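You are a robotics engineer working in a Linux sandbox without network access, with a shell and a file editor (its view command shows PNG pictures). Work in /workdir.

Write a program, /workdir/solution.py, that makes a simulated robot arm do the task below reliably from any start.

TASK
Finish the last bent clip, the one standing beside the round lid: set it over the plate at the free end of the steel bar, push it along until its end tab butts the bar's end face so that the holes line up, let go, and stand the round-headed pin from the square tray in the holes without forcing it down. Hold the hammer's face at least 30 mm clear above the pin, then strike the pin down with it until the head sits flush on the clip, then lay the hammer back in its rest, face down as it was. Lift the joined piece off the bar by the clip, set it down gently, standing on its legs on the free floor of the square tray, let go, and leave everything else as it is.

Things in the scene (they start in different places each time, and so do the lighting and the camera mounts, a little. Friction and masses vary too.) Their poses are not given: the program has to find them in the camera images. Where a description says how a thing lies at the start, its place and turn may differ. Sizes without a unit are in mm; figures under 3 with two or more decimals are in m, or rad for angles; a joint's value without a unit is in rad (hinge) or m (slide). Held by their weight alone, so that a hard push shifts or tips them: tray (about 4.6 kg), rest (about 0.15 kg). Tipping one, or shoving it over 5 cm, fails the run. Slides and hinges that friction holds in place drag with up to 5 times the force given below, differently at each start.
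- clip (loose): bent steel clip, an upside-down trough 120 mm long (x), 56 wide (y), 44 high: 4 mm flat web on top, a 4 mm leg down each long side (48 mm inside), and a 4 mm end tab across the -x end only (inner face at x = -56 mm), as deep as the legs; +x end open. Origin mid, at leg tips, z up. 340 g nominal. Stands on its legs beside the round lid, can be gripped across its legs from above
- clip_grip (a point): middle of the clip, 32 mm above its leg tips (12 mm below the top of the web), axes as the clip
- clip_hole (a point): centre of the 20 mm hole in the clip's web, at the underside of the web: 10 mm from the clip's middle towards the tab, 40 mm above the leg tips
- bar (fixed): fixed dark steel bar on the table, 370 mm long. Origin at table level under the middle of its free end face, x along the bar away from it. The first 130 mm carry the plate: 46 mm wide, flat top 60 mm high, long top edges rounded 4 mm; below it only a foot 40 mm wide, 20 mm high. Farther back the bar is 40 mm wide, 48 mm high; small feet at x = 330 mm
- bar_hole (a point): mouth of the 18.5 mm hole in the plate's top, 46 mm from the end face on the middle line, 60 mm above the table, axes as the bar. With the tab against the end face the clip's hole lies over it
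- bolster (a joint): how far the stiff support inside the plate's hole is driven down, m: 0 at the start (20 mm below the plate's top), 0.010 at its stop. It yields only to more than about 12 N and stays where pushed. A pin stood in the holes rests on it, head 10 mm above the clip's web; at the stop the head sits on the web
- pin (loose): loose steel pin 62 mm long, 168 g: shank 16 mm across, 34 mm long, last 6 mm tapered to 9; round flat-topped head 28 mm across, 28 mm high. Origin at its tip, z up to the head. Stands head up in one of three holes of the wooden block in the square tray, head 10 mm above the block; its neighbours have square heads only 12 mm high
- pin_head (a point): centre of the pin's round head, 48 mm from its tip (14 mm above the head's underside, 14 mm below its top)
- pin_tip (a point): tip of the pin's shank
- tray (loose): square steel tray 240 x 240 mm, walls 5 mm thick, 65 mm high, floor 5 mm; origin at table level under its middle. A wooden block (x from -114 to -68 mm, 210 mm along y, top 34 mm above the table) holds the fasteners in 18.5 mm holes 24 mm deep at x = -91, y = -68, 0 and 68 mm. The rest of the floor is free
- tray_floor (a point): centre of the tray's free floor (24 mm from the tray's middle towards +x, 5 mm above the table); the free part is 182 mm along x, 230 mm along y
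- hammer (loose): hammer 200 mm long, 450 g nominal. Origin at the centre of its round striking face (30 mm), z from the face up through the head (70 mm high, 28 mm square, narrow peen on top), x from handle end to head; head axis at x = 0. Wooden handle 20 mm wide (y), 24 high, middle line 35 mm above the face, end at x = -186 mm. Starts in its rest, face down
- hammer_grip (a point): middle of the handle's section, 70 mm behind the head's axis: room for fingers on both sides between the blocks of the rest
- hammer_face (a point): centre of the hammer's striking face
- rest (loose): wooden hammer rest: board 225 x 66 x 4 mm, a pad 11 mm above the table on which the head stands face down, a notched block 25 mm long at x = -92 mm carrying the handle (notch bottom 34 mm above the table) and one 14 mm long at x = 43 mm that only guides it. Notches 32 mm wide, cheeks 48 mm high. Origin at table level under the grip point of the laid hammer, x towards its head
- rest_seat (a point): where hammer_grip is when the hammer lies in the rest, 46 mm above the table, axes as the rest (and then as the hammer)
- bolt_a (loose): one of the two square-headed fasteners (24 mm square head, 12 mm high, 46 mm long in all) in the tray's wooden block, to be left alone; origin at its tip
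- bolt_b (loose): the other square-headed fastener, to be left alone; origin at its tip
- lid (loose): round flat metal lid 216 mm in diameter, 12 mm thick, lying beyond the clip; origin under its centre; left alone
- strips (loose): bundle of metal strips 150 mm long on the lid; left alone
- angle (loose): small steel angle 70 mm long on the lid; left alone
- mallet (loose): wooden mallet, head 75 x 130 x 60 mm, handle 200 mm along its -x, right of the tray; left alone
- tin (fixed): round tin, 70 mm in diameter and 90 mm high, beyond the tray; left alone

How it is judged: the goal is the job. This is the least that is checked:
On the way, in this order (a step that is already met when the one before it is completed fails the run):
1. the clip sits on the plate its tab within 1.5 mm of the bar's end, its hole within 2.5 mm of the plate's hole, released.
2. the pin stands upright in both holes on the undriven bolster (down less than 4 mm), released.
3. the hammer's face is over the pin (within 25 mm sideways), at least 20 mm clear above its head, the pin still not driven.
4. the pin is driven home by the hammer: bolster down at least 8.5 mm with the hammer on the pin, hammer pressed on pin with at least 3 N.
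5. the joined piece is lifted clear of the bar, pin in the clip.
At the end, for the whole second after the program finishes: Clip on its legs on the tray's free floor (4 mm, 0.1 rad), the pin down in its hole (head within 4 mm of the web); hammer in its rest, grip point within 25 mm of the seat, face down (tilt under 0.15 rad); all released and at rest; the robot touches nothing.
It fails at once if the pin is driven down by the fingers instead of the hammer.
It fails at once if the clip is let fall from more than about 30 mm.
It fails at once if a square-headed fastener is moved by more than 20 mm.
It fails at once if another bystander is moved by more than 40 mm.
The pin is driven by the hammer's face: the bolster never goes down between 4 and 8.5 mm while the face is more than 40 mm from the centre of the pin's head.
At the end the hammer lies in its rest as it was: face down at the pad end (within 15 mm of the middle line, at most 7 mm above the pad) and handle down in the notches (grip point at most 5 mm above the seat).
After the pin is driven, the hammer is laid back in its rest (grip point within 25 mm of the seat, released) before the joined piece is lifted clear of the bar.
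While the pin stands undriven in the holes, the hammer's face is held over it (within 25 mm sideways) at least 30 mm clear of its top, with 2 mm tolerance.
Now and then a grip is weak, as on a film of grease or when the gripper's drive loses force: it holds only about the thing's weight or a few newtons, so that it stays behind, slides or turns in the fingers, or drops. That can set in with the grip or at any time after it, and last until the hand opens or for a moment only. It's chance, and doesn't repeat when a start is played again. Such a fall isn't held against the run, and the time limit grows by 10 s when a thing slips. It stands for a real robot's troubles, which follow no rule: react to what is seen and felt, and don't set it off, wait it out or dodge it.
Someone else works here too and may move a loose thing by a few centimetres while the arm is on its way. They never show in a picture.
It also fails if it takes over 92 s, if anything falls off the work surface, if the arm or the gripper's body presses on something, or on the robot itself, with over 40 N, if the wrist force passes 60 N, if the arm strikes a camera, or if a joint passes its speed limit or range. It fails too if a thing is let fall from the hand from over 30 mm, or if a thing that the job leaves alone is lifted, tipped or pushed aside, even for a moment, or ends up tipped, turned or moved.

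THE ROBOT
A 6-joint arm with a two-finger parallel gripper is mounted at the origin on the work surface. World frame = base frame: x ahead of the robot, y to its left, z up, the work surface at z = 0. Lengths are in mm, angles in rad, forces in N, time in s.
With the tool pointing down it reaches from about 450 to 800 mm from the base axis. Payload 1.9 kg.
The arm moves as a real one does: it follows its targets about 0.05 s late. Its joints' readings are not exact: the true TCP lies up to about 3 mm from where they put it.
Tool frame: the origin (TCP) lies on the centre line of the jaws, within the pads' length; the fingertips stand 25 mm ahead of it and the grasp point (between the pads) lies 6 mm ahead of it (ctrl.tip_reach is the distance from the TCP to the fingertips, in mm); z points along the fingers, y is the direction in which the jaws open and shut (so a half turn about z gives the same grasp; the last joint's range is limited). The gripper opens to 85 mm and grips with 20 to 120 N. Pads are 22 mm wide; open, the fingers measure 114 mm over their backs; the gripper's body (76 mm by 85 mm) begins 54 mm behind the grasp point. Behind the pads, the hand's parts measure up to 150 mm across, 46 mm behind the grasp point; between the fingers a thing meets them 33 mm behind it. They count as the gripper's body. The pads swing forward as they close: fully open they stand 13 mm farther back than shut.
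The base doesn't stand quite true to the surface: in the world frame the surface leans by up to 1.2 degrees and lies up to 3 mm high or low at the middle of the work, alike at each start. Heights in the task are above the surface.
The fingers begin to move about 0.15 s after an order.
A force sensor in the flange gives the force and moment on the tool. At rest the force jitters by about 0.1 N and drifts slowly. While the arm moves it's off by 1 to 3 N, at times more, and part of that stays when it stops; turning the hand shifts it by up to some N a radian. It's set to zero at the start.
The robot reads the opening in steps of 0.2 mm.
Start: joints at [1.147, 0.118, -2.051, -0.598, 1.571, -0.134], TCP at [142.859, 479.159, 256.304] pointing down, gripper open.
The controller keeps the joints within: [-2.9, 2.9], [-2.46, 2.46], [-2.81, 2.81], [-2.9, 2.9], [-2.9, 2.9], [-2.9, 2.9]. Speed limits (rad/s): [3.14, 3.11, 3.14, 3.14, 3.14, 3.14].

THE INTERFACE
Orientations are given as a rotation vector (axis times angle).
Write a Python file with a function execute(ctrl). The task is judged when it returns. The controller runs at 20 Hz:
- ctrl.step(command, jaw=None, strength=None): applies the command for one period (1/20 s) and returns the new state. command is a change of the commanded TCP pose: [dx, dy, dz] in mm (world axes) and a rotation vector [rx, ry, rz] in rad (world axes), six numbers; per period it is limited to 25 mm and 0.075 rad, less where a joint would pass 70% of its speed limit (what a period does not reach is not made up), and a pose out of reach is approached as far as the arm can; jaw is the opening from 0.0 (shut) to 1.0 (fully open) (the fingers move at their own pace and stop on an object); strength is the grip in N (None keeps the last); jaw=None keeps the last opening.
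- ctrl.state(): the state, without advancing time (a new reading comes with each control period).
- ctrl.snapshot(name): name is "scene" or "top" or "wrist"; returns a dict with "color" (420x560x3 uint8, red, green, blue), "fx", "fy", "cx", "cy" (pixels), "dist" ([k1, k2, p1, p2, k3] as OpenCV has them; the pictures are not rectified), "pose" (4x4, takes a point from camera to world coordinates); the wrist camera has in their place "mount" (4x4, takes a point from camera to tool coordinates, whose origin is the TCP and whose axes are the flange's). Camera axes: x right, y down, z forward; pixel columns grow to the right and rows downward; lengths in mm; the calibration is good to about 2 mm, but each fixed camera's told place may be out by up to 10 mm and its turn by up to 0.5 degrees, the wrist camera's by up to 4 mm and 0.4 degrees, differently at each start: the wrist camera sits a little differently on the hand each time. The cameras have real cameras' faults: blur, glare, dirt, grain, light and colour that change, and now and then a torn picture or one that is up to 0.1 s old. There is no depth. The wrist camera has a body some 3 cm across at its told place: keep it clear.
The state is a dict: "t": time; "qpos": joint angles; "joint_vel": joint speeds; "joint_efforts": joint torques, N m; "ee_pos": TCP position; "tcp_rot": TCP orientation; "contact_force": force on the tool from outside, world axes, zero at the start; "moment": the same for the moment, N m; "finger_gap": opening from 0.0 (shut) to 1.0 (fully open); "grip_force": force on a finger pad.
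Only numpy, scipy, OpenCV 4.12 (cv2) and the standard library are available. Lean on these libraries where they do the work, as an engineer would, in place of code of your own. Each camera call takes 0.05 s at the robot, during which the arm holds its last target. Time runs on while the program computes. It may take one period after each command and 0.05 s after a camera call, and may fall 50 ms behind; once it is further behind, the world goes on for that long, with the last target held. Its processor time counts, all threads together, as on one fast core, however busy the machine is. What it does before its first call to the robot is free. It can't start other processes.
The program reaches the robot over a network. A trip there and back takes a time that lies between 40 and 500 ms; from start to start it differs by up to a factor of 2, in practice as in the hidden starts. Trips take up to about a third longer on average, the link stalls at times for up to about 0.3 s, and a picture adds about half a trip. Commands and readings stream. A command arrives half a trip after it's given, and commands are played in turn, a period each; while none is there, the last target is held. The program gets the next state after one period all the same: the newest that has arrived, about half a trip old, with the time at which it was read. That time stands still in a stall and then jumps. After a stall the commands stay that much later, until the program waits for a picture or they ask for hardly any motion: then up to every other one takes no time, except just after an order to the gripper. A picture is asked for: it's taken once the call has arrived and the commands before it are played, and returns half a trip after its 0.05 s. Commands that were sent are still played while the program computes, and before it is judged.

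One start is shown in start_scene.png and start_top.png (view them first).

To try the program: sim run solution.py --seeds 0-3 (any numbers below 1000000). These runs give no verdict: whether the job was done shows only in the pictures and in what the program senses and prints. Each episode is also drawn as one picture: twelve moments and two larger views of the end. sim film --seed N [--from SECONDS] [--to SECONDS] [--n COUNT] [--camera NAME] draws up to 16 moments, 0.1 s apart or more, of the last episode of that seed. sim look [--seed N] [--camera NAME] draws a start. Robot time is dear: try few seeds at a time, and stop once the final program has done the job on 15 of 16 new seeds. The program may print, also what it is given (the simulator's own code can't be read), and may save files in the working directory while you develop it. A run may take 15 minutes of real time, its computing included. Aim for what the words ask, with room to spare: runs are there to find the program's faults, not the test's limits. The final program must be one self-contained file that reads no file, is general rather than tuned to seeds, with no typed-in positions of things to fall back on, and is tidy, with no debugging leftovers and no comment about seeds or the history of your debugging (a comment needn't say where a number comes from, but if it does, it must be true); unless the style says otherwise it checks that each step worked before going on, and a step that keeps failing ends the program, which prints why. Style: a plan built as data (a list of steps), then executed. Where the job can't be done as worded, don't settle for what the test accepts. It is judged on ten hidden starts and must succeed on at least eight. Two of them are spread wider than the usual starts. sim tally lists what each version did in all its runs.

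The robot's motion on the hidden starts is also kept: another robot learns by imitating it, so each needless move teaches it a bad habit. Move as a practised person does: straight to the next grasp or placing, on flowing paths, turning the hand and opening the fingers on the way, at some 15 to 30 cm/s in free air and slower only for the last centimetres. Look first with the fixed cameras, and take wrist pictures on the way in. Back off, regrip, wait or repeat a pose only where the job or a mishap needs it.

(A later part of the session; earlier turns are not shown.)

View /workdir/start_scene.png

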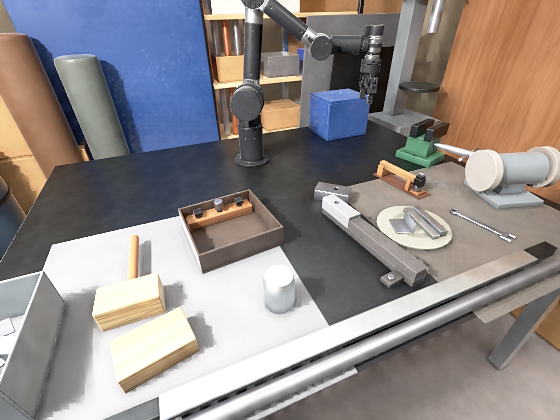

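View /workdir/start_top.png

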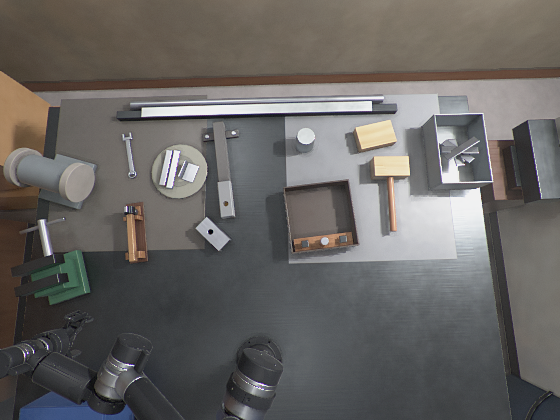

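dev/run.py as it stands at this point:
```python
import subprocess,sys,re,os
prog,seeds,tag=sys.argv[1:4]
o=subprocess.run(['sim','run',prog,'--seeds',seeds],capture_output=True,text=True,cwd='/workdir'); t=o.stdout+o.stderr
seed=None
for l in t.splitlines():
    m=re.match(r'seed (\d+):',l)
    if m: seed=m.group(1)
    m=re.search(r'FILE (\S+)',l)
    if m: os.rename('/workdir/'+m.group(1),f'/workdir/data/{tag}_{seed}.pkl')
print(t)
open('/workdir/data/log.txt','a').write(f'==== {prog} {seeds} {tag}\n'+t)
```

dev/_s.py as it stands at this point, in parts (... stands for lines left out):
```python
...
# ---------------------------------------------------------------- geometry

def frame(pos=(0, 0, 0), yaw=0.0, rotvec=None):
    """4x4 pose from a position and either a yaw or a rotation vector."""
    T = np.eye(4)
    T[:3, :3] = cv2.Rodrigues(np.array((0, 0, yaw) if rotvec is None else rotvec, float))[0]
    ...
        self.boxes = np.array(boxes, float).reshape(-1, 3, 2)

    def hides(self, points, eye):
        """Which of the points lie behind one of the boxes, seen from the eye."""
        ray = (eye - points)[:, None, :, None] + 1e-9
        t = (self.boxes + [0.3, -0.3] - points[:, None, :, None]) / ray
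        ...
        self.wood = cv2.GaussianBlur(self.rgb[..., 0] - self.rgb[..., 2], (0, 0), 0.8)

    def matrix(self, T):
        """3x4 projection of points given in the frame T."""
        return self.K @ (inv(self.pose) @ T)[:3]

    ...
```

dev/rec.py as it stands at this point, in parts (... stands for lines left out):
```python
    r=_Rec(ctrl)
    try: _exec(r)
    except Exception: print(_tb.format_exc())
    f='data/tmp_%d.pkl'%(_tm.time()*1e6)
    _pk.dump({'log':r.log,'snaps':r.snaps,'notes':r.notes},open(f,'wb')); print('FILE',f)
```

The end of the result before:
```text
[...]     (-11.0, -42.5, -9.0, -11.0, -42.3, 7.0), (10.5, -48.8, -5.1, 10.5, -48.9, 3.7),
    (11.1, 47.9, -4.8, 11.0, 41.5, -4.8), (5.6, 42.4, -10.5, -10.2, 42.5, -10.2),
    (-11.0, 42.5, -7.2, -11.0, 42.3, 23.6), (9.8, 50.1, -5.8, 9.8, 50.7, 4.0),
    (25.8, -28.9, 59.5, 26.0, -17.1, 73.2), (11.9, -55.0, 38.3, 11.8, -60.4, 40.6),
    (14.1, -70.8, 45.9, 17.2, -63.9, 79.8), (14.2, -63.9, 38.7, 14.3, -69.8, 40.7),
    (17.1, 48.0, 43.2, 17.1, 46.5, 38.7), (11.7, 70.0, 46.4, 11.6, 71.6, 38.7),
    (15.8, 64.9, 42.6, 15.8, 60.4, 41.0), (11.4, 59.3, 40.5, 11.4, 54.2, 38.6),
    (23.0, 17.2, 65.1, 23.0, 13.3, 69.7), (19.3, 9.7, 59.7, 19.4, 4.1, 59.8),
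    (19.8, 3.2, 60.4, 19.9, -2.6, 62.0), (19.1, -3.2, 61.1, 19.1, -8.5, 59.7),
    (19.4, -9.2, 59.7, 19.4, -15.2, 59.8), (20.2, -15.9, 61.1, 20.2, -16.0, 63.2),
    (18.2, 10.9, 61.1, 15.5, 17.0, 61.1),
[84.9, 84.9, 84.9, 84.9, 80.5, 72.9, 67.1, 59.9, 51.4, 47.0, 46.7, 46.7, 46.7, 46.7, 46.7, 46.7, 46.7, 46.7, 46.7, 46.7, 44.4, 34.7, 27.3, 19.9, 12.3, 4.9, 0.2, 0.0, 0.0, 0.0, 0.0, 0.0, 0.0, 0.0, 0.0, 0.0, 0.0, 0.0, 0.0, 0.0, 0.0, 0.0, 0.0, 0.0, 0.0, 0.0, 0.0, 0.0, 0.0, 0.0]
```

```bash
cd /workdir; cat > solution.py <<'E'
"""Fit the clip on the bar, pin it, hammer the pin home and stand the joined piece in the tray.

Things are found by matching edge models, first in the top camera, then in the wrist camera on
the way in. The job is the list PLAN at the end of the file. Lengths are in mm, angles in rad.
All frames have z up, the hand's too: its origin is the TCP and the wrist camera is on its +x side.
"""
from collections import deque, namedtuple

import cv2
import numpy as np
from numpy.linalg import inv, norm
from scipy import fft
from scipy.optimize import approx_fprime
from scipy.spatial.transform import Rotation

cv2.setNumThreads(1)


# ---------------------------------------------------------------- geometry

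def frame(pos=(0, 0, 0), yaw=0.0, rotvec=None):
    """4x4 pose from a position and either a yaw or a rotation vector."""
    T = np.eye(4)
    T[:3, :3] = cv2.Rodrigues(np.array((0, 0, yaw) if rotvec is None else rotvec, float))[0]
    T[:3, 3] = pos
    return T


def shifted(T, x=0.0, y=0.0, z=0.0):
    return T @ frame((x, y, z))


def apply(T, points):
    return np.asarray(points, float) @ T[:3, :3].T + T[:3, 3]


def yaw_of(T):
    return np.arctan2(T[1, 0] - T[0, 1], T[0, 0] + T[1, 1])


def turn_of(T):
    return Rotation.from_matrix(T[:3, :3]).as_rotvec()


def tilt_of(T):
    return np.arccos(np.clip(T[2, 2], -1, 1))


def wrap(angle):
    return (angle + np.pi) % (2 * np.pi) - np.pi


def fan(half, step):
    """Angles from -half to half degrees, in rad."""
    return np.radians(np.arange(-half, half + 1e-6, step))


# The work surface in the world frame, which is the same at each start.
SURFACE = frame((0, 0, 2.5), rotvec=(0.0, 0.0, 0))


# ---------------------------------------------------------------- edge models

ANY, BRIGHT, DARK, WOOD = range(4)


class Model:
    """Edge samples of a thing in its own frame, and boxes (x0, x1, y0, y1, z0, z1) that fill it.

    Outlines run anticlockwise seen from above; an edge's kind says what lies to its left.
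    """

    def __init__(self, edges, boxes=()):
        self.points, self.tangents, self.kind, self.weight = (np.concatenate(c) for c in zip(*edges))
        self.boxes = np.array(boxes, float).reshape(-1, 3, 2)

    def hides(self, points, eye):
        """Which of the points lie behind one of the boxes, seen from the eye."""
        ray = (eye - points)[:, None, :, None] + 1e-9
        t = (self.boxes + [0.3, -0.3] - points[:, None, :, None]) / ray
        near, far = t.min(3).max(2), t.max(3).min(2)
        return ((near < far) & (far > 0) & (near < 1)).any(1)


def line(a, b, kind=ANY, weight=1.0, step=3.0):
    a, b = np.array(a, float), np.array(b, float)
    n = max(int(norm(b - a) / step), 1)
    along = (np.arange(n)[:, None] + 0.5) / n
    return a + along * (b - a), np.tile((b - a) / norm(b - a), (n, 1)), np.full(n, kind), np.full(n, weight)


def rectangle(x0, x1, y0, y1, z, kind=ANY, weight=1.0, step=3.0):
    """Four edges, in the order -x, -y, +x, +y."""
    c = [(x0, y0, z), (x1, y0, z), (x1, y1, z), (x0, y1, z)]
    return [line(c[i - 1], c[i], kind, weight, step) for i in range(4)]


def circle(x, y, z, radius, kind=ANY, weight=1.0, n=24):
    a = np.arange(n) * 2 * np.pi / n
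    c, s = np.cos(a), np.sin(a)
    return (np.c_[x + radius * c, y + radius * s, np.full(n, z)], np.c_[-s, c, np.zeros(n)],
            np.full(n, kind), np.full(n, weight))


CLIP_BOX = (-60, 60, -28, 28, 0, 44)
CLIP = Model([*rectangle(-60, 60, -28, 28, 44, BRIGHT), circle(-10, 0, 44, 10, DARK, 1.5)], [CLIP_BOX])
PIECE = Model(rectangle(-60, 60, -28, 28, 44, BRIGHT), [CLIP_BOX, (-24, 4, -14, 14, 44, 72)])
BAR = Model([*rectangle(0, 130, -23, 23, 60, BRIGHT), circle(46, 0, 60, 9.25, DARK),
             *rectangle(130, 370, -20, 20, 48, ANY, 0.7)[1:]])
PLATE = Model([*rectangle(0, 130, -19, 19, 60, BRIGHT, 1.0, 1.5)[::2],
               *rectangle(0, 130, -22.9, 22.9, 57, BRIGHT)[1::2], circle(46, 0, 60, 9.25, DARK, 0.5)])
TRAY = Model([*rectangle(-114, -68, -105, 105, 34, WOOD, 1.0, 4),
              *rectangle(-120, 120, -120, 120, 65, ANY, 0.6, 5)])
TRAY_NEAR = Model([*rectangle(-114, -68, -105, 105, 34, WOOD, 1.0, 4)[1:],
                   *rectangle(-120, 120, -120, 120, 65, ANY, 0.6, 5),
                   *rectangle(-115, 115, -115, 115, 65, ANY, 0.6, 5)],
                  [(-120, 120, -120, -115, 0, 65), (-120, 120, 115, 120, 0, 65)])
PIN = Model([circle(0, 0, 62, 13.7, ANY, 1.0, 40)], [(-14, 14, -14, 14, 34, 62), (-8, 8, -8, 8, 0, 34)])
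HAMMER = Model([*rectangle(-10, 10, -5.3, 5.3, 70, BRIGHT, 1.0, 1.5), *rectangle(-14, 14, -14, 14, 48, ANY, 1.0, 2),
                *rectangle(-186, -14, -10, 10, 45, WOOD, 1.0, 4)[1::2]],
               [(-14, 14, -14, 14, 0, 48), (-10, 10, -5.3, 5.3, 48, 70), (-186, -14, -10, 10, 23, 45)])
CHEEKS = [(x0, x1, y0, y0 + 10) for x0, x1 in ((36, 50), (-104.5, -79.5)) for y0 in (-26, 16)]
REST = Model([*rectangle(-116, 109, -33, 33, 4, WOOD, 1.0, 4)[1:], *rectangle(56, 92, -22, 22, 11, BRIGHT),
              *(edge for cheek in CHEEKS for edge in rectangle(*cheek, 48, ANY, 1.0, 2.5))],
             [(*cheek, 4, 48) for cheek in CHEEKS])
FULL_REST = Model([*rectangle(-116, 109, -33, 33, 4, WOOD), *rectangle(-116, 56, -10, 10, 58, BRIGHT, 0.7),
                   *rectangle(56, 84, -14, 14, 66, DARK, 0.7)])

# Outline of the open hand as the wrist camera sees it: the two ends of each straight stretch.
HAND = Model([line(s[:3], s[3:], step=norm(np.subtract(s[:3], s[3:])) / 6.5) for s in (
    (10.9, -41.9, -4.7, 11.0, -47.9, -4.9), (7.2, -42.5, -10.5, -10.4, -42.5, -10.2),
    (-11.0, -42.5, -9.0, -11.0, -42.3, 7.0), (10.5, -48.8, -5.1, 10.5, -48.9, 3.7),
    (11.1, 47.9, -4.8, 11.0, 41.5, -4.8), (5.6, 42.4, -10.5, -10.2, 42.5, -10.2),
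    (-11.0, 42.5, -7.2, -11.0, 42.3, 23.6), (9.8, 50.1, -5.8, 9.8, 50.7, 4.0),
    (25.8, -28.9, 59.5, 26.0, -17.1, 73.2), (11.9, -55.0, 38.3, 11.8, -60.4, 40.6),
    (14.1, -70.8, 45.9, 17.2, -63.9, 79.8), (14.2, -63.9, 38.7, 14.3, -69.8, 40.7),
    (17.1, 48.0, 43.2, 17.1, 46.5, 38.7), (11.7, 70.0, 46.4, 11.6, 71.6, 38.7),
    (15.8, 64.9, 42.6, 15.8, 60.4, 41.0), (11.4, 59.3, 40.5, 11.4, 54.2, 38.6),
    (23.0, 17.2, 65.1, 23.0, 13.3, 69.7), (19.3, 9.7, 59.7, 19.4, 4.1, 59.8),
    (19.8, 3.2, 60.4, 19.9, -2.6, 62.0), (19.1, -3.2, 61.1, 19.1, -8.5, 59.7),
    (19.4, -9.2, 59.7, 19.4, -15.2, 59.8), (20.2, -15.9, 61.1, 20.2, -16.0, 63.2),
    (18.2, 10.9, 61.1, 15.5, 17.0, 61.1))])


def hand_boxes(gap):
    """Rough solids of the hand at this opening: what it hides from the wrist camera."""
    half, back = gap / 2, 13 * (gap / 85) ** 2
    finger = [(-11, 11, half, half + 10, back - 25, 40), (-19, 19, half - 1, half + 35, back + 18, 70)]
    other = [(x0, x1, -y1, -y0, z0, z1) for x0, x1, y0, y1, z0, z1 in finger]
    return np.array(finger + other + [(-30, 21, -60, 60, 58, 80)], float).reshape(-1, 3, 2)


# ---------------------------------------------------------------- pictures

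class View:
    """One undistorted picture, the pose of its camera, and a mask of the pixels that are free."""

    def __init__(self, shot, pose):
        self.K = np.array([[shot["fx"], 0, shot["cx"]], [0, shot["fy"], shot["cy"]], [0, 0, 1]])
        self.pose = np.array(pose, float)
        self.rgb = cv2.undistort(np.ascontiguousarray(shot["color"]), self.K, np.array(shot["dist"], float))
        self.rgb = cv2.GaussianBlur(self.rgb.astype(np.float32), (0, 0), 0.7)
        self.grey = cv2.cvtColor(self.rgb, cv2.COLOR_RGB2GRAY)
        self.wood = cv2.GaussianBlur(self.rgb[..., 0] - self.rgb[..., 2], (0, 0), 0.8)
        self.free = np.zeros(self.grey.shape, np.uint8)
        self.free[5:-5, 5:-5] = 1

    def matrix(self, T):
        """3x4 projection of points given in the frame T."""
        return self.K @ (inv(self.pose) @ T)[:3]

    def project(self, T, points):
        P = self.matrix(T)
        h = np.asarray(points, float) @ P[:, :3].T + P[:, 3]
        return h[..., :2] / np.maximum(h[..., 2:], 1.0)

    def block(self, T, boxes):
        """Mask the pixels that these boxes, given in the frame T, cover."""
        for box in boxes:
            corners = self.project(T, np.stack(np.meshgrid(*box), -1).reshape(-1, 3))
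            hull = cv2.convexHull(np.rint(corners).astype(np.int32))
            cv2.fillConvexPoly(self.free, hull, 0)
            cv2.polylines(self.free, [hull], True, 0, 4)

    def sample(self, image, pixels):
        return cv2.remap(image, np.float32(pixels).reshape(1, -1, 2), None, cv2.INTER_NEAREST)[0]

    def flatten(self, image, plane, z, size, cell):
        """The image laid out on the plane at height z, in square cells from the plane's origin."""
        H = self.matrix(plane) @ np.array([[cell, 0, 0], [0, cell, 0], [0, 0, z], [0, 0, 1]])
        return cv2.warpPerspective(image, H, size, flags=cv2.INTER_LINEAR | cv2.WARP_INVERSE_MAP)


def search(view, model, centre, half, yaws, cell):
    """Best match of the model's level edges within `half` (x, y) of the frame `centre`: pose, score."""
    margin = norm(model.points[:, :2], axis=1).max()
    size = tuple(fft.next_fast_len(int((2 * h + 1.5 * margin) / cell)) for h in half)
    middle = cell * (np.array(size) // 2)
    plane = shifted(centre, *-middle)
    free = cv2.erode(view.flatten(view.free, plane, model.points[:, 2].mean(), size, cell), None)
    layers = []
    for z, kind in set(zip(model.points[:, 2], model.kind)):
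        flat = view.flatten(view.wood if kind == WOOD else view.grey, plane, z, size, cell)
        flat = cv2.GaussianBlur(flat, (0, 0), 0.8)
        slope = (cv2.Sobel(flat, -1, 1, 0) + 1j * cv2.Sobel(flat, -1, 0, 1)).astype(np.complex64) / 8
        slope *= free / (abs(slope) + 1.5 + np.median(abs(slope)))
        if kind == ANY:
            slope *= slope / (abs(slope) + 1e-6)
        layers.append((fft.fft2(slope), kind, (model.points[:, 2] == z) & (model.kind == kind)))
    y, x = np.indices(size[::-1]) * cell
    inside = (abs(x - middle[0]) <= half[0]) & (abs(y - middle[1]) <= half[1])
    best = (centre, 0.0)
    for yaw in yaws:
        at = (model.points[:, :2] @ [1, 1j]) * np.exp(1j * yaw) / cell
        left = (model.tangents[:, :2] @ [1j, -1]) * np.exp(1j * yaw)
        rows, columns = np.rint(at.imag).astype(int) % size[1], np.rint(at.real).astype(int) % size[0]
        spectrum = 0
        for picture, kind, pick in layers:
            kernel = np.zeros(size[::-1], np.complex64)
            wanted = {ANY: left ** 2, DARK: -left}.get(kind, left) * model.weight
            np.add.at(kernel, (rows[pick], columns[pick]), wanted[pick])
            spectrum = spectrum + picture * fft.fft2(kernel).conj()
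        score = fft.ifft2(spectrum).real * inside / model.weight.sum()
        i = score.argmax()
        if score.flat[i] > best[1]:
            best = (plane @ frame((x.flat[i], y.flat[i], 0), yaw), float(score.flat[i]))
    return best


def trace(view, model, T, reach, use):
    """Look across each edge sample for the edge: the pixel found, its normal, and how clear it is."""
    points, kind = model.points[use], model.kind[use]
    at = view.project(T, points)
    along = view.project(T, points + model.tangents[use]) - at
    along /= norm(along, axis=1, keepdims=True) + 1e-9
    left = np.c_[along[:, 1], -along[:, 0]]
    offsets = np.arange(-reach - 1.5, reach + 1.6, 0.5)
    grids = [np.float32((at + k * along)[:, None] + offsets[:, None] * left[:, None]) for k in (-1.5, 0, 1.5)]
    profile = np.mean([cv2.remap(view.rgb, grid, None, cv2.INTER_LINEAR) for grid in grids], 0)
    slope, offsets = (profile[:, 4:] - profile[:, :-4]) / 2, offsets[2:-2]
    grey = slope.mean(2)
    answer = np.choose(kind[:, None], [np.sqrt((slope ** 2).mean(2)), grey, -grey, slope[..., 0] - slope[..., 2]])
    middle = answer[:, 1:-1]
    peak = (middle >= answer[:, :-2]) & (middle > answer[:, 2:]) & (middle > 0)
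    merit = peak * middle / (abs(middle) + 4) * np.exp(-0.5 * (offsets[1:-1] / reach) ** 2)
    row, i = np.arange(len(at)), merit.argmax(1) + 1
    a, b, c = answer[row, i - 1], answer[row, i], answer[row, i + 1]
    offset = offsets[i] + np.clip(0.25 * (a - c) / (a - 2 * b + c - 1e-6), -0.25, 0.25)
    return at + offset[:, None] * left, left, peak.any(1) * np.clip(b / 3, 0, 1) ** 2


def fit(view, model, T, doubt, reaches=(6, 4, 3, 2), pivot=(0, 0, 0)):
    """Refine the pose T on the picture's edges; `doubt` is its spread (mm, rad) about the pivot.

    Returns the pose and the share of the visible edge samples that lie on an edge.
    """
    doubt = np.maximum(np.array(doubt, float), 1e-6)
    start, back = T @ frame(pivot), inv(frame(pivot))

    def pose(x):
        return start @ frame(x[:3] * doubt[:3], rotvec=x[3:] * doubt[3:]) @ back

    def gaps(x):
        return ((view.project(pose(x), model.points[use]) - found) * normal).sum(1)

    use = view.sample(view.free, view.project(T, model.points)) > 0
    use &= ~model.hides(model.points, (inv(T) @ view.pose)[:3, 3])
    if use.mean() < 0.2:
        return T, 0.0
    x = np.zeros(6)
    for reach in reaches:
        found, normal, clear = trace(view, model, pose(x), reach, use)
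        gap, slopes, step = gaps(x), approx_fprime(x, gaps, 1e-3), np.zeros(6)
        for scale in np.geomspace(reach, reach / 4, 5):
            w = clear * model.weight[use] / (1 + ((gap + slopes @ step) / scale) ** 2) ** 2
            step = -np.linalg.solve(slopes.T * w @ slopes + np.eye(6), slopes.T * w @ gap + x)
        x = x + step
    return pose(x), float(np.average(clear * (abs(gaps(x)) < 1.2), weights=model.weight[use]))


def best_of(results):
    return max(results, key=lambda result: result[1])


def locate(view, model, guess, half=60, turn=24):
    """Find a standing thing near a guess in a wrist picture: pose, quality."""
    rough, _ = search(view, model, guess, (half, half), fan(turn, 4), 2.5)
    return fit(view, model, rough, (4, 4, 2, 0.002, 0.002, 0.05))


# ---------------------------------------------------------------- the arm

PERIOD = 0.05
FAST, BRISK, SLOW, CREEP = 260.0, 140.0, 45.0, 6.0   # mm/s
TURN_RATE = 1.25                                      # rad/s
SMOOTHING = np.convolve(np.ones(6) / 6, np.ones(4) / 4)
FLIP = np.diag([1.0, -1, -1, 1])                      # between the tool frame and the hand frame
SHOULDER_OFFSET = 67.0                                # from the base axis to the plane of the arm
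OPEN = 85.0


class Trouble(Exception):
    """A step did not work."""


def wrist_angle(T):
    """Angle of the last joint for a hand pose that points down."""
    x, y = T[:2, 3]
    return wrap(np.arctan2(y, x) - np.arcsin(SHOULDER_OFFSET / np.hypot(x, y)) - yaw_of(T))


def to_vector(T):
    """Hand pose as position, yaw and lean, with the yaw counted as the last joint has to turn."""
    x, y = T[:2, 3]
    yaw = np.arctan2(y, x) - np.arcsin(SHOULDER_OFFSET / np.hypot(x, y)) - wrist_angle(T)
    return np.r_[T[:3, 3], yaw, turn_of(T @ frame(yaw=-yaw))[:2]]


def to_pose(vector):
    return frame(vector[:3], rotvec=(*vector[4:], 0)) @ frame(yaw=vector[3])


class Arm:
    """Smooth paths, light touches, the fingers and the wrist camera. Poses are in the surface frame."""

    def __init__(self, ctrl):
        self.ctrl = ctrl
        self.state = ctrl.state()
        self.aim = to_vector(self.pose)
        self.jaw, self.strength = OPEN, 40.0
        self.held_width = None
        self.mount = None

    @property
    def pose(self):
        return inv(SURFACE) @ frame(self.state["ee_pos"], rotvec=self.state["tcp_rot"]) @ FLIP

    @property
    def target(self):
        return to_pose(self.aim)

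    @property
    def gap(self):
        return self.state["finger_gap"] * OPEN

    @property
    def force(self):
        return np.array(self.state["contact_force"])

    def tick(self, aim=None):
        aim = self.aim if aim is None else aim
        old, new = SURFACE @ self.target, SURFACE @ to_pose(aim)
        command = np.r_[new[:3, 3] - old[:3, 3], turn_of(new @ inv(old))]
        self.state = self.ctrl.step(command, jaw=self.jaw / OPEN, strength=self.strength)
        self.aim = np.array(aim)

    def wait(self, seconds):
        for _ in range(round(seconds / PERIOD)):
            self.tick()

    def path(self, legs):
        """Targets, one a period, along the legs (pose, speed), with the corners rounded."""
        times, points = [0.0], [self.aim]
        for pose, speed in legs:
            point = to_vector(pose)
            change = point - points[-1]
            times.append(times[-1] + max(norm(change[:3]) / speed, norm(change[3:]) / TURN_RATE, 1e-3))
            points.append(point)
        n = len(SMOOTHING) - 1
        clock = np.arange(1 - n, np.ceil(times[-1] / PERIOD) + n + 1) * PERIOD
        return np.array([np.convolve(np.interp(clock, times, p), SMOOTHING, "valid") for p in np.array(points).T]).T

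    def move(self, *legs):
        for aim in self.path(legs):
            self.tick(aim)
            if self.held_width and self.gap < self.held_width - 5:
                raise Trouble("it slipped out of the fingers")

    def touch(self, legs, direction, zone, force=3.5):
        """Follow the legs until something resists in the last `zone` mm; stop there. Was it felt?"""
        path = self.path(legs)
        pushes = deque(maxlen=8)
        for aim in path:
            self.tick(aim)
            if (path[-1, :3] - self.pose[:3, 3]) @ direction > zone + 2:
                pushes.clear()
            pushes.append(-self.force @ direction)
            if len(pushes) > 3 and pushes[-1] - np.median(list(pushes)[:-2]) > force:
                aim = self.aim.copy()
                aim[:3] -= ((aim[:3] - self.pose[:3, 3]) @ direction - 0.2) * direction
                self.tick(aim)
                return True
        return False

    def grip(self, width, strength):
        self.jaw, self.strength = 0.0, strength
        gaps = deque([self.gap], maxlen=3)
        start = self.gap
        for _ in range(40):
            self.tick()
            gaps.append(self.gap)
            if self.gap < start - 2 and np.ptp(gaps) < 0.5:
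                break
        if abs(self.gap - width) > 3:
            raise Trouble(f"the fingers closed to {self.gap:.1f} mm, not {width}")
        self.held_width = self.gap

    def release(self, opening):
        start, self.held_width, self.jaw = self.gap, None, opening
        for _ in range(30):
            self.tick()
            if self.gap > min(start + 4, opening - 1):
                break

    def look(self):
        """A wrist picture, with the hand masked, taken once the arm stands still."""
        self.wait(0.15)
        shot = self.ctrl.snapshot("wrist")
        self.state = self.ctrl.state()
        view = View(shot, self.pose @ self.mount)
        view.block(self.pose, hand_boxes(self.gap))
        return view

    def calibrate(self):
        """Correct the wrist camera's told place by the outline of the open hand."""
        shot = self.ctrl.snapshot("wrist")
        told = FLIP @ np.array(shot["mount"])
        view = View(shot, told)
        hand, quality = best_of(fit(view, HAND, frame((x, y, 0)), (2, 2, 2, 0.003, 0.003, 0.003), (8, 5, 3, 2),
                                    told[:3, 3]) for x in (-2, 2) for y in (-2, 2))
        require(quality > 0.5, "the wrist camera does not show the hand")
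        self.mount = inv(hand) @ told


# ---------------------------------------------------------------- the job

UP = np.array([0.0, 0.0, 1.0])
CLIP_GRIP, PIECE_GRIP = frame((-4, 0, 40)), frame((-6, 0, 49))
PIN_GRIP, HAMMER_GRIP = frame((0, 0, 60)), frame((-52, 0, 41))
CLIP_ON_BAR, PIN_ON_BAR, HAMMER_IN_REST = frame((56, 0, 20)), frame((46, 0, 40)), frame((70, 0, 11))
SLOTS = [frame((-91, y, 10)) for y in (-68, 0, 68)]


def require(condition, why):
    if not condition:
        raise Trouble(why)


def raised(T, z):
    T = T.copy()
    T[2, 3] = z
    return T


class Job:
    """What is known about the things, and the steps of the plan."""

    def __init__(self, ctrl):
        self.ctrl, self.arm = ctrl, Arm(ctrl)
        self.clip = self.bar = self.tray = self.rest = self.pin = self.hammer = None
        self.held = None

    def survey(self):
        self.arm.calibrate()
        shot = self.ctrl.snapshot("top")
        view = View(shot, inv(SURFACE) @ shot["pose"])
        found = []
        for model, yaws in ((BAR, fan(45, 3)), (TRAY, fan(48, 4)), (FULL_REST, fan(60, 4)), (CLIP, fan(176, 8))):
            rough, score = search(view, model, frame((530, 0, 0)), (280, 640), yaws, 5)
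            require(score > 0.35, "a thing does not show in the top picture")
            found.append(fit(view, model, rough, (5, 5, 0, 0, 0, 0.05), (3, 2))[0])
            if model is BAR:
                view.block(found[0], [np.array([(0, 370), (-20, 20), (48, 60)])])
        self.bar, self.tray, self.rest, self.clip = found
        self.pin = self.brightest_slot(view)

    def brightest_slot(self, view):
        spot = np.r_[circle(0, 0, 62, 4)[0], circle(0, 0, 62, 9)[0]]
        return max((self.tray @ slot for slot in SLOTS),
                   key=lambda T: view.sample(view.rgb, view.project(T, spot))[:, 2].mean())

    def carry(self, pose):
        """Hand pose that brings the held thing to this pose."""
        return pose @ inv(self.held)

    def pick_clip(self):
        arm = self.arm
        arm.jaw = 76
        arm.move((shifted(self.clip @ CLIP_GRIP, z=65), FAST))
        self.clip, quality = locate(arm.look(), CLIP, self.clip)
        require(quality > 0.6, "the clip is not where it was")
        grip = self.clip @ CLIP_GRIP
        arm.move((shifted(grip, z=35), BRISK), (grip, 100))
        arm.grip(56, 40)
        self.held = inv(arm.pose) @ self.clip
        self.held = frame((self.held[0, 3], 0, self.held[2, 3]))

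    def fit_clip(self):
        arm = self.arm
        arm.move((shifted(arm.target, z=65), BRISK), (self.carry(shifted(self.bar, 48, 64, 76)), FAST))
        view = arm.look()
        clip, quality = fit(view, CLIP, arm.pose @ self.held, (2, 1, 2, 0.005, 0.02, 0.01), pivot=(0, 0, 32))
        self.held = inv(arm.pose) @ clip
        view.block(clip, CLIP.boxes)
        self.bar, quality = locate(view, PLATE, self.bar, 30, 4)
        seat = self.bar @ CLIP_ON_BAR
        over = self.carry(shifted(seat, x=-7))
        arm.strength = 20
        felt = arm.touch([(shifted(over, z=56), BRISK), (shifted(over, z=30), 60), (shifted(over, z=4), 70),
                          (shifted(over, z=-3), CREEP)], -UP, 6)
        base = shifted(arm.target, z=0.6)
        felt = arm.touch([(base, SLOW), (shifted(base, x=4), 25), (shifted(base, x=10), CREEP)], seat[:3, 0], 6, 5)
        arm.release(76)
        arm.move((shifted(arm.target, z=60), BRISK))
        self.clip, quality = fit(arm.look(), CLIP, seat, (3, 2, 2, 0.005, 0.005, 0.02))

    def pick_pin(self):
        arm = self.arm
        arm.jaw = 48
        arm.move((shifted(self.pin @ PIN_GRIP, z=62), FAST))
        view = arm.look()
        self.tray, quality = locate(view, TRAY_NEAR, self.tray, 50, 12)
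        self.pin, quality = fit(view, PIN, self.brightest_slot(view), (2, 2, 0.3, 0, 0, 0))
        grip = self.pin @ PIN_GRIP
        arm.move((shifted(grip, z=38), BRISK), (grip, 100))
        arm.grip(28, 40)
        self.held = inv(arm.pose) @ self.pin
        self.held = frame((self.held[0, 3], 0, self.held[2, 3]))

    def stand_pin(self):
        arm = self.arm
        seat = self.bar @ PIN_ON_BAR
        arm.move((shifted(arm.target, z=70), BRISK), (self.carry(shifted(seat, z=42)), FAST))
        view = arm.look()
        pin, quality = fit(view, PIN, arm.pose @ self.held, (1, 0.5, 1, 0, 0, 0))
        self.held = inv(arm.pose) @ pin
        over = self.carry(seat)
        arm.strength = 20
        arm.touch([(shifted(over, z=28), SLOW), (shifted(over, z=14), 25), (shifted(over, z=4), SLOW),
                   (shifted(over, z=0), CREEP)], -UP, 4, 2.5)
        arm.release(48)
        arm.move((shifted(arm.target, z=55), BRISK))
        self.pin, quality = fit(arm.look(), PIN, seat, (2, 2, 2, 0, 0, 0))

    def pick_hammer(self):
        arm = self.arm
        arm.jaw = 48
        arm.move((shifted(self.rest @ HAMMER_IN_REST @ HAMMER_GRIP, x=-15, z=80), FAST))
        view = arm.look()
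        rough, _ = search(view, FULL_REST, self.rest, (60, 60), fan(24, 3), 2.5)
        self.hammer, quality = fit(view, HAMMER, rough @ HAMMER_IN_REST, (4, 4, 2, 0.002, 0.002, 0.05))
        view.block(self.hammer, HAMMER.boxes)
        self.rest, quality = fit(view, REST, rough, (4, 4, 2, 0.002, 0.002, 0.05))
        grip = self.hammer @ HAMMER_GRIP
        arm.move((shifted(grip, z=45), BRISK), (grip, 100))
        arm.grip(20, 120)
        self.held = inv(arm.pose) @ self.hammer
        self.held = frame((self.held[0, 3], 0, self.held[2, 3]))

    def see_hammer(self):
        arm = self.arm
        hammer, quality = fit(arm.look(), HAMMER, arm.pose @ self.held, (2, 1, 1, 0.005, 0.05, 0.01),
                              (10, 6, 4, 3, 2), (-52, 0, 35))
        self.held = inv(arm.pose) @ hammer

    def strike(self):
        arm = self.arm
        top = shifted(self.bar @ PIN_ON_BAR, z=62)
        top = frame(top[:3, 3], np.arctan2(top[1, 3], top[0, 3]) - 0.9)
        arm.move((shifted(arm.target, z=90), BRISK), (self.carry(shifted(top, z=42)), FAST))
        self.see_hammer()
        for depth in (11, 13):
            arm.move((self.carry(shifted(top, z=-depth)), 300))
            arm.wait(0.3)
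            arm.move((self.carry(shifted(top, z=30)), FAST))
            self.see_hammer()

    def lay_hammer(self):
        arm = self.arm
        arm.move((self.carry(shifted(self.rest @ HAMMER_IN_REST, y=-45, z=60)), FAST))
        view = arm.look()
        view.block(arm.pose @ self.held, HAMMER.boxes)
        self.rest, quality = locate(view, REST, self.rest)
        over = self.carry(self.rest @ HAMMER_IN_REST)
        arm.strength = 40
        arm.touch([(shifted(over, z=45), BRISK), (shifted(over, z=4), 70), (shifted(over, z=-3), CREEP)], -UP, 6)
        arm.release(48)
        arm.move((shifted(arm.target, z=75), BRISK))
        self.hammer, quality = fit(arm.look(), HAMMER, self.rest @ HAMMER_IN_REST, (4, 4, 2, 0.002, 0.002, 0.05))

    def pick_piece(self):
        arm = self.arm
        arm.jaw = 76
        grip = self.clip @ PIECE_GRIP
        arm.move((shifted(grip, z=70), FAST))
        view = arm.look()
        self.clip, quality = fit(view, PIECE, self.clip, (3, 2, 2, 0.005, 0.005, 0.02))
        fit(view, PIN, shifted(self.pin, z=-10), (2, 2, 4, 0, 0, 0))
        arm.move((grip, 100))
        arm.grip(56, 60)
        self.held = inv(PIECE_GRIP)

    def set_down_piece(self):
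        arm = self.arm
        arm.move((shifted(arm.target, z=68), 100), (self.carry(shifted(self.tray, x=-10, z=85)), FAST))
        view = arm.look()
        clip, quality = fit(view, PIECE, arm.pose @ self.held, (2, 1, 2, 0.005, 0.02, 0.01), pivot=(0, 0, 32))
        self.held = inv(arm.pose) @ clip
        view.block(clip, PIECE.boxes)
        self.tray, quality = locate(view, TRAY_NEAR, self.tray, 50, 12)
        over = self.carry(shifted(self.tray, x=24, z=5))
        arm.strength = 20
        arm.touch([(shifted(over, z=60), BRISK), (shifted(over, z=5), 90), (shifted(over, z=-3), CREEP)], -UP, 7)
        arm.release(76)
        arm.move((shifted(arm.target, z=70), BRISK))
        self.clip, quality = fit(arm.look(), PIECE, shifted(self.tray, x=24, z=5), (3, 2, 2, 0.005, 0.005, 0.02))


PLAN = [Job.survey, Job.pick_clip, Job.fit_clip, Job.pick_pin, Job.stand_pin, Job.pick_hammer, Job.strike,
        Job.lay_hammer, Job.pick_piece, Job.set_down_piece]


def execute(ctrl):
    job = Job(ctrl)
    for step in PLAN:
        step(job)
E
cat > dev/rec.py <<'E'

# ---- dev recorder
import pickle as _pk, time as _tm, traceback as _tb, sys as _sys
class _Rec:
    def __init__(s,c):
        s.c=c; s.tip_reach=c.tip_reach; s.n=0; s.ns=-1
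        s.name='data/tmp_%d.pkl'%(_tm.time()*1e6); s.f=open(s.name,'wb'); print('FILE',s.name)
    def put(s,*a): _pk.dump(a,s.f); s.f.flush()
    def state(s): return s.c.state()
    def step(s,cmd,jaw=None,strength=None):
        st=s.c.step(cmd,jaw=jaw,strength=strength); s.n+=1; s.put('step',np.array(cmd),jaw,strength,st,_who()); return st
    def snapshot(s,n):
        p=s.c.snapshot(n); s.ns+=1; s.put('snap',n,p,s.c.state(),s.n,_who()); return p
def _who():
    f=_sys._getframe(1); o=[]
    while f:
        if f.f_code.co_qualname.startswith(('Job.','Arm.')) and '<' not in f.f_code.co_qualname: o.append(f.f_code.co_name)
        f=f.f_back
    return '/'.join(o[::-1])
_R=None; _fit=fit; _touch=Arm.touch
def fit(view,model,T,*a,**k):
    r=_fit(view,model,T,*a,**k); name=[n for n,m in globals().items() if m is model][:1] or ['?']
    _R.put('fit',name[0],_R.ns,view.pose,T,r[0],r[1],np.packbits(view.free),_who(),a,k); return r
def _t(self,*a,**k):
    r=_touch(self,*a,**k); _R.put('touch',r,self.pose,self.target,_R.n,_who()); return r
Arm.touch=_t
_exec=execute
def execute(ctrl):
    global _R
    _R=_Rec(ctrl)
    try: _exec(_R)
    except Exception: print(_tb.format_exc())
E
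cat > dev/go.sh <<'E'
cd /workdir; cat ${3:-solution.py} dev/rec.py > dev/_s.py; python3 dev/run.py dev/_s.py $1 $2 | grep -v -e FILE -e 'drawn' -e 'printed:'
E
cat > dev/an.py <<'E'
import sys,pickle; sys.path.insert(0,'/workdir')
from solution import *
import solution as SOL
np.set_printoptions(precision=2,suppress=True,linewidth=220)
def load(tag):
    f=open(f'/workdir/data/{tag}.pkl','rb'); D={k:[] for k in('step','snap','fit','touch','all')}
    while True:
        try: r=pickle.load(f)
        except Exception: break
        D[r[0]].append(r[1:]); D['all'].append(r)
    D['cmd']=D['snap'][0][2]['ee_pos']+np.cumsum([s[0][:3] for s in D['step']],0) if D['step'] else None
    return D
def hand(s): return inv(SURFACE)@frame(s['ee_pos'],rotvec=s['tcp_rot'])@FLIP
def ps(T): return '%s yaw %.2f tilt %s'%(T[:3,3],np.degrees(yaw_of(T)),np.degrees(T[:2,2]))
def summary(D):
    for r in D['all']:
        if r[0]=='fit' and r[1]!='HAND':
            s=D['snap'][r[2]][2]
            print('%5.1f #%d %-28s %-9s q%.2f %s  d%s  inhand %s'%(s['t'],r[2],r[8][-28:],r[1],r[6],ps(r[5]),(inv(r[4])@r[5])[:3,3],ps(inv(hand(s))@r[5]) if norm((inv(hand(s))@r[5])[2,3])<66 else ''))
        if r[0]=='touch': print('%5.1f   touch'%D['step'][r[4]-1][3]['t'],r[1],r[5],r[2][:3,3],r[3][:3,3])
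def steps(D,t0,t1):
    for c,s in zip(D['cmd'],D['step']):
        st=s[3]
        if t0<=st['t']<=t1: print('%.2f'%st['t'],c,st['ee_pos']-c,'F',st['contact_force'],'M',st['moment'],'gap %.1f gf %.0f'%(st['finger_gap']*85,st['grip_force']),s[4][-24:])
def sheet(D,out,ks=None,cols=4,sc=1.0,crop=None):
    ims=[]
    for k,(n,p,s,i,who) in enumerate(D['snap']):
        if (ks is None and k<2) or (ks is not None and k not in ks): continue
        v=View(p,np.eye(4)); im=v.rgb.astype('uint8')[...,::-1].copy(); im=cv2.resize(im,None,fx=sc,fy=sc,interpolation=cv2.INTER_CUBIC)
        for j,f in enumerate([f for f in D['fit'] if f[1]==k]):
            m=getattr(SOL,f[0],None)
            if m is None: continue
            v.pose=f[2]; free=np.unpackbits(f[6]).reshape(420,560); at=v.project(f[4],m.points)
            u=(v.sample(free,at)>0)&~m.hides(m.points,(inv(f[4])@v.pose)[:3,3])
            for q in at[u]: cv2.circle(im,tuple(np.rint((q+.5)*sc-.5).astype(int)),0 if sc<1.5 else 1,[(0,0,255),(0,255,0),(255,0,255)][j%3],-1)
        if crop: x0,x1,y0,y1=(int(c*sc) for c in crop); im=im[y0:y1,x0:x1].copy()
        cv2.putText(im,'%d %.1f %s'%(k,s['t'],who.split('/')[0]),(3,14),0,.5,(0,255,255),1); ims.append(im)
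    while len(ims)%cols: ims.append(ims[0]*0)
    cv2.imwrite(out,np.vstack([np.hstack(ims[i:i+cols]) for i in range(0,len(ims),cols)]))
if __name__=='__main__':
    D=load(sys.argv[1])
    if len(sys.argv)>3: steps(D,float(sys.argv[2]),float(sys.argv[3]))
    else: summary(D); sheet(D,'/workdir/m.png',crop=(60,520,0,400))
E
bash dev/go.sh 1 a; python3 dev/an.py a_1
```

View /workdir/m.png

```text
seed 1: ran (51.19 s, 0.24 s of it while the program computed)
  peaks (forces smoothed over 0.04 s; joint_speed as a share of its limit): {'wrist_N': 26.48, 'joint_speed': 0.47}
1 run

  0.3 #1 survey                       BAR       q0.96 [472.75  79.71   0.  ] yaw 7.68 tilt [-0.  0.]  d[-1.49  5.01  0.  ]  inhand 
  0.3 #1 survey                       TRAY      q0.97 [ 477.65 -196.55   -0.  ] yaw 0.45 tilt [ 0. -0.]  d[-2.35  3.45 -0.  ]  inhand 
  0.3 #1 survey                       FULL_REST q0.90 [347.12 443.21  -0.  ] yaw 23.99 tilt [ 0. -0.]  d[-1.61  4.   -0.  ]  inhand 
  0.3 #1 survey                       CLIP      q1.00 [380.57 287.33   0.  ] yaw -103.13 tilt [-0. -0.]  d[2.45 1.2  0.  ]  inhand 
  3.7 #2 pick_clip                    CLIP      q0.95 [389.89 278.62   1.79] yaw -102.71 tilt [-0.01  0.03]  d[ 1.37 -1.45  1.79]  inhand 
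  8.0 #3 fit_clip                     CLIP      q0.95 [511.39 149.96  76.06] yaw 7.85 tilt [0.03 0.1 ]  d[ 0.12  0.18 -0.66]  inhand [  4.47   0.18 -41.5 ] yaw 0.11 tilt [ 0.11 -0.01]
  8.0 #3 fit_clip                     PLATE     q0.93 [482.4   67.83  -2.77] yaw 7.86 tilt [ 0.02 -0.01]  d[ 2.98 -0.57 -2.77]  inhand 
 10.9   touch False fit_clip [527.39  74.06  57.32] [526.48  73.75  55.71]
 12.5   touch False fit_clip [535.06  75.11  56.68] [536.38  75.1   56.33]
 14.0 #4 fit_clip                     CLIP      q1.00 [537.88  75.86  20.85] yaw 8.36 tilt [-0.16 -0.07]  d[0.05 0.37 3.64]  inhand 
 15.9 #5 pick_pin                     TRAY_NEAR q0.98 [ 484.96 -210.72   -1.54] yaw 0.95 tilt [-0.01 -0.01]  d[-2.8   0.77 -1.54]  inhand 
 15.9 #5 pick_pin                     PIN       q1.00 [ 393.53 -212.5     8.41] yaw 0.95 tilt [-0.01 -0.01]  d[-0.45 -0.27 -0.04]  inhand 
 19.9 #6 stand_pin                    PIN       q0.43 [529.01  73.61  79.2 ] yaw 7.79 tilt [-0.05 -0.05]  d[ 1.2  -0.1  -0.65]  inhand [  0.82  -0.1  -61.35] yaw -0.00 tilt [ 0. -0.]
 22.0   touch False stand_pin [528.64  74.36 100.82] [527.17  74.09  98.56]
 23.5 #7 stand_pin                    PIN       q0.63 [527.81  73.45  36.99] yaw 7.86 tilt [ 0.02 -0.01]  d[-0.26 -0.64 -0.22]  inhand 
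 25.8 #8 pick_hammer                  HAMMER    q0.89 [418.37 461.4   11.6 ] yaw 24.58 tilt [-0.01 -0.  ]  d[2.49 0.15 0.6 ]  inhand 
 25.8 #8 pick_hammer                  REST      q0.93 [354.25 432.27   1.18] yaw 24.37 tilt [-0.01 -0.  ]  d[ 2.06 -0.39  1.18]  inhand 
 30.4 #9 strike/see_hammer            HAMMER    q0.76 [527.72  73.5  141.36] yaw -43.54 tilt [-0.44  0.79]  d[ 0.56 -0.11  0.43]  inhand [ 51.68  -0.11 -41.95] yaw 0.02 tilt [-0.88  0.18]
 32.1 #10 strike/see_hammer            HAMMER    q0.85 [527.34  74.36 129.06] yaw -43.48 tilt [0.29 0.07]  d[-0.26 -0.06 -0.7 ]  inhand [ 51.44  -0.17 -42.65] yaw 0.13 tilt [-0.64  0.41]
 33.9 #11 strike/see_hammer            HAMMER    q0.83 [527.87  74.12 128.5 ] yaw -43.75 tilt [0.1  0.25]  d[ 0.05 -0.03 -0.37]  inhand [ 51.49  -0.21 -43.02] yaw -0.10 tilt [-0.73  0.6 ]
 35.8 #12 lay_hammer                   REST      q0.97 [353.64 432.16   1.06] yaw 24.30 tilt [-0.01  0.  ]  d[-0.59  0.15 -0.12]  inhand 
 38.1   touch True lay_hammer [371.32 440.25  54.49] [371.11 439.72  54.41]
 39.8 #13 lay_hammer                   HAMMER    q0.91 [417.3  461.7   13.37] yaw 24.86 tilt [-0.03  0.  ]  d[0.18 0.72 1.31]  inhand 
 42.1 #14 pick_piece                   PIECE     q1.00 [538.04  75.52  21.25] yaw 8.28 tilt [-0.28 -0.1 ]  d[ 0.12 -0.37  0.4 ]  inhand 
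 42.1 #14 pick_piece                   PIN       q0.77 [524.72  73.81  23.34] yaw 7.86 tilt [ 0.02 -0.01]  d[-3.01  0.78 -3.66]  inhand 
 46.3 #15 set_down_piece               PIECE     q0.95 [ 475.08 -210.35   83.76] yaw 0.86 tilt [-0.22  0.03]  d[ 0.12  0.2  -0.4 ]  inhand [  6.12   0.2  -49.4 ] yaw -0.11 tilt [-0.15  0.01]
 46.3 #15 set_down_piece               TRAY_NEAR q0.77 [ 479.89 -211.21   -1.57] yaw 0.81 tilt [-0.02 -0.01]  d[-0.08  2.09 -0.02]  inhand 
 48.4   touch True set_down_piece [ 498.26 -211.11   53.68] [ 497.88 -211.18   53.49]
 49.9 #16 set_down_piece               PIECE     q1.00 [ 504.62 -211.39    5.36] yaw 0.88 tilt [-0.08 -0.04]  d[ 0.73 -0.53  1.92]  inhand
```

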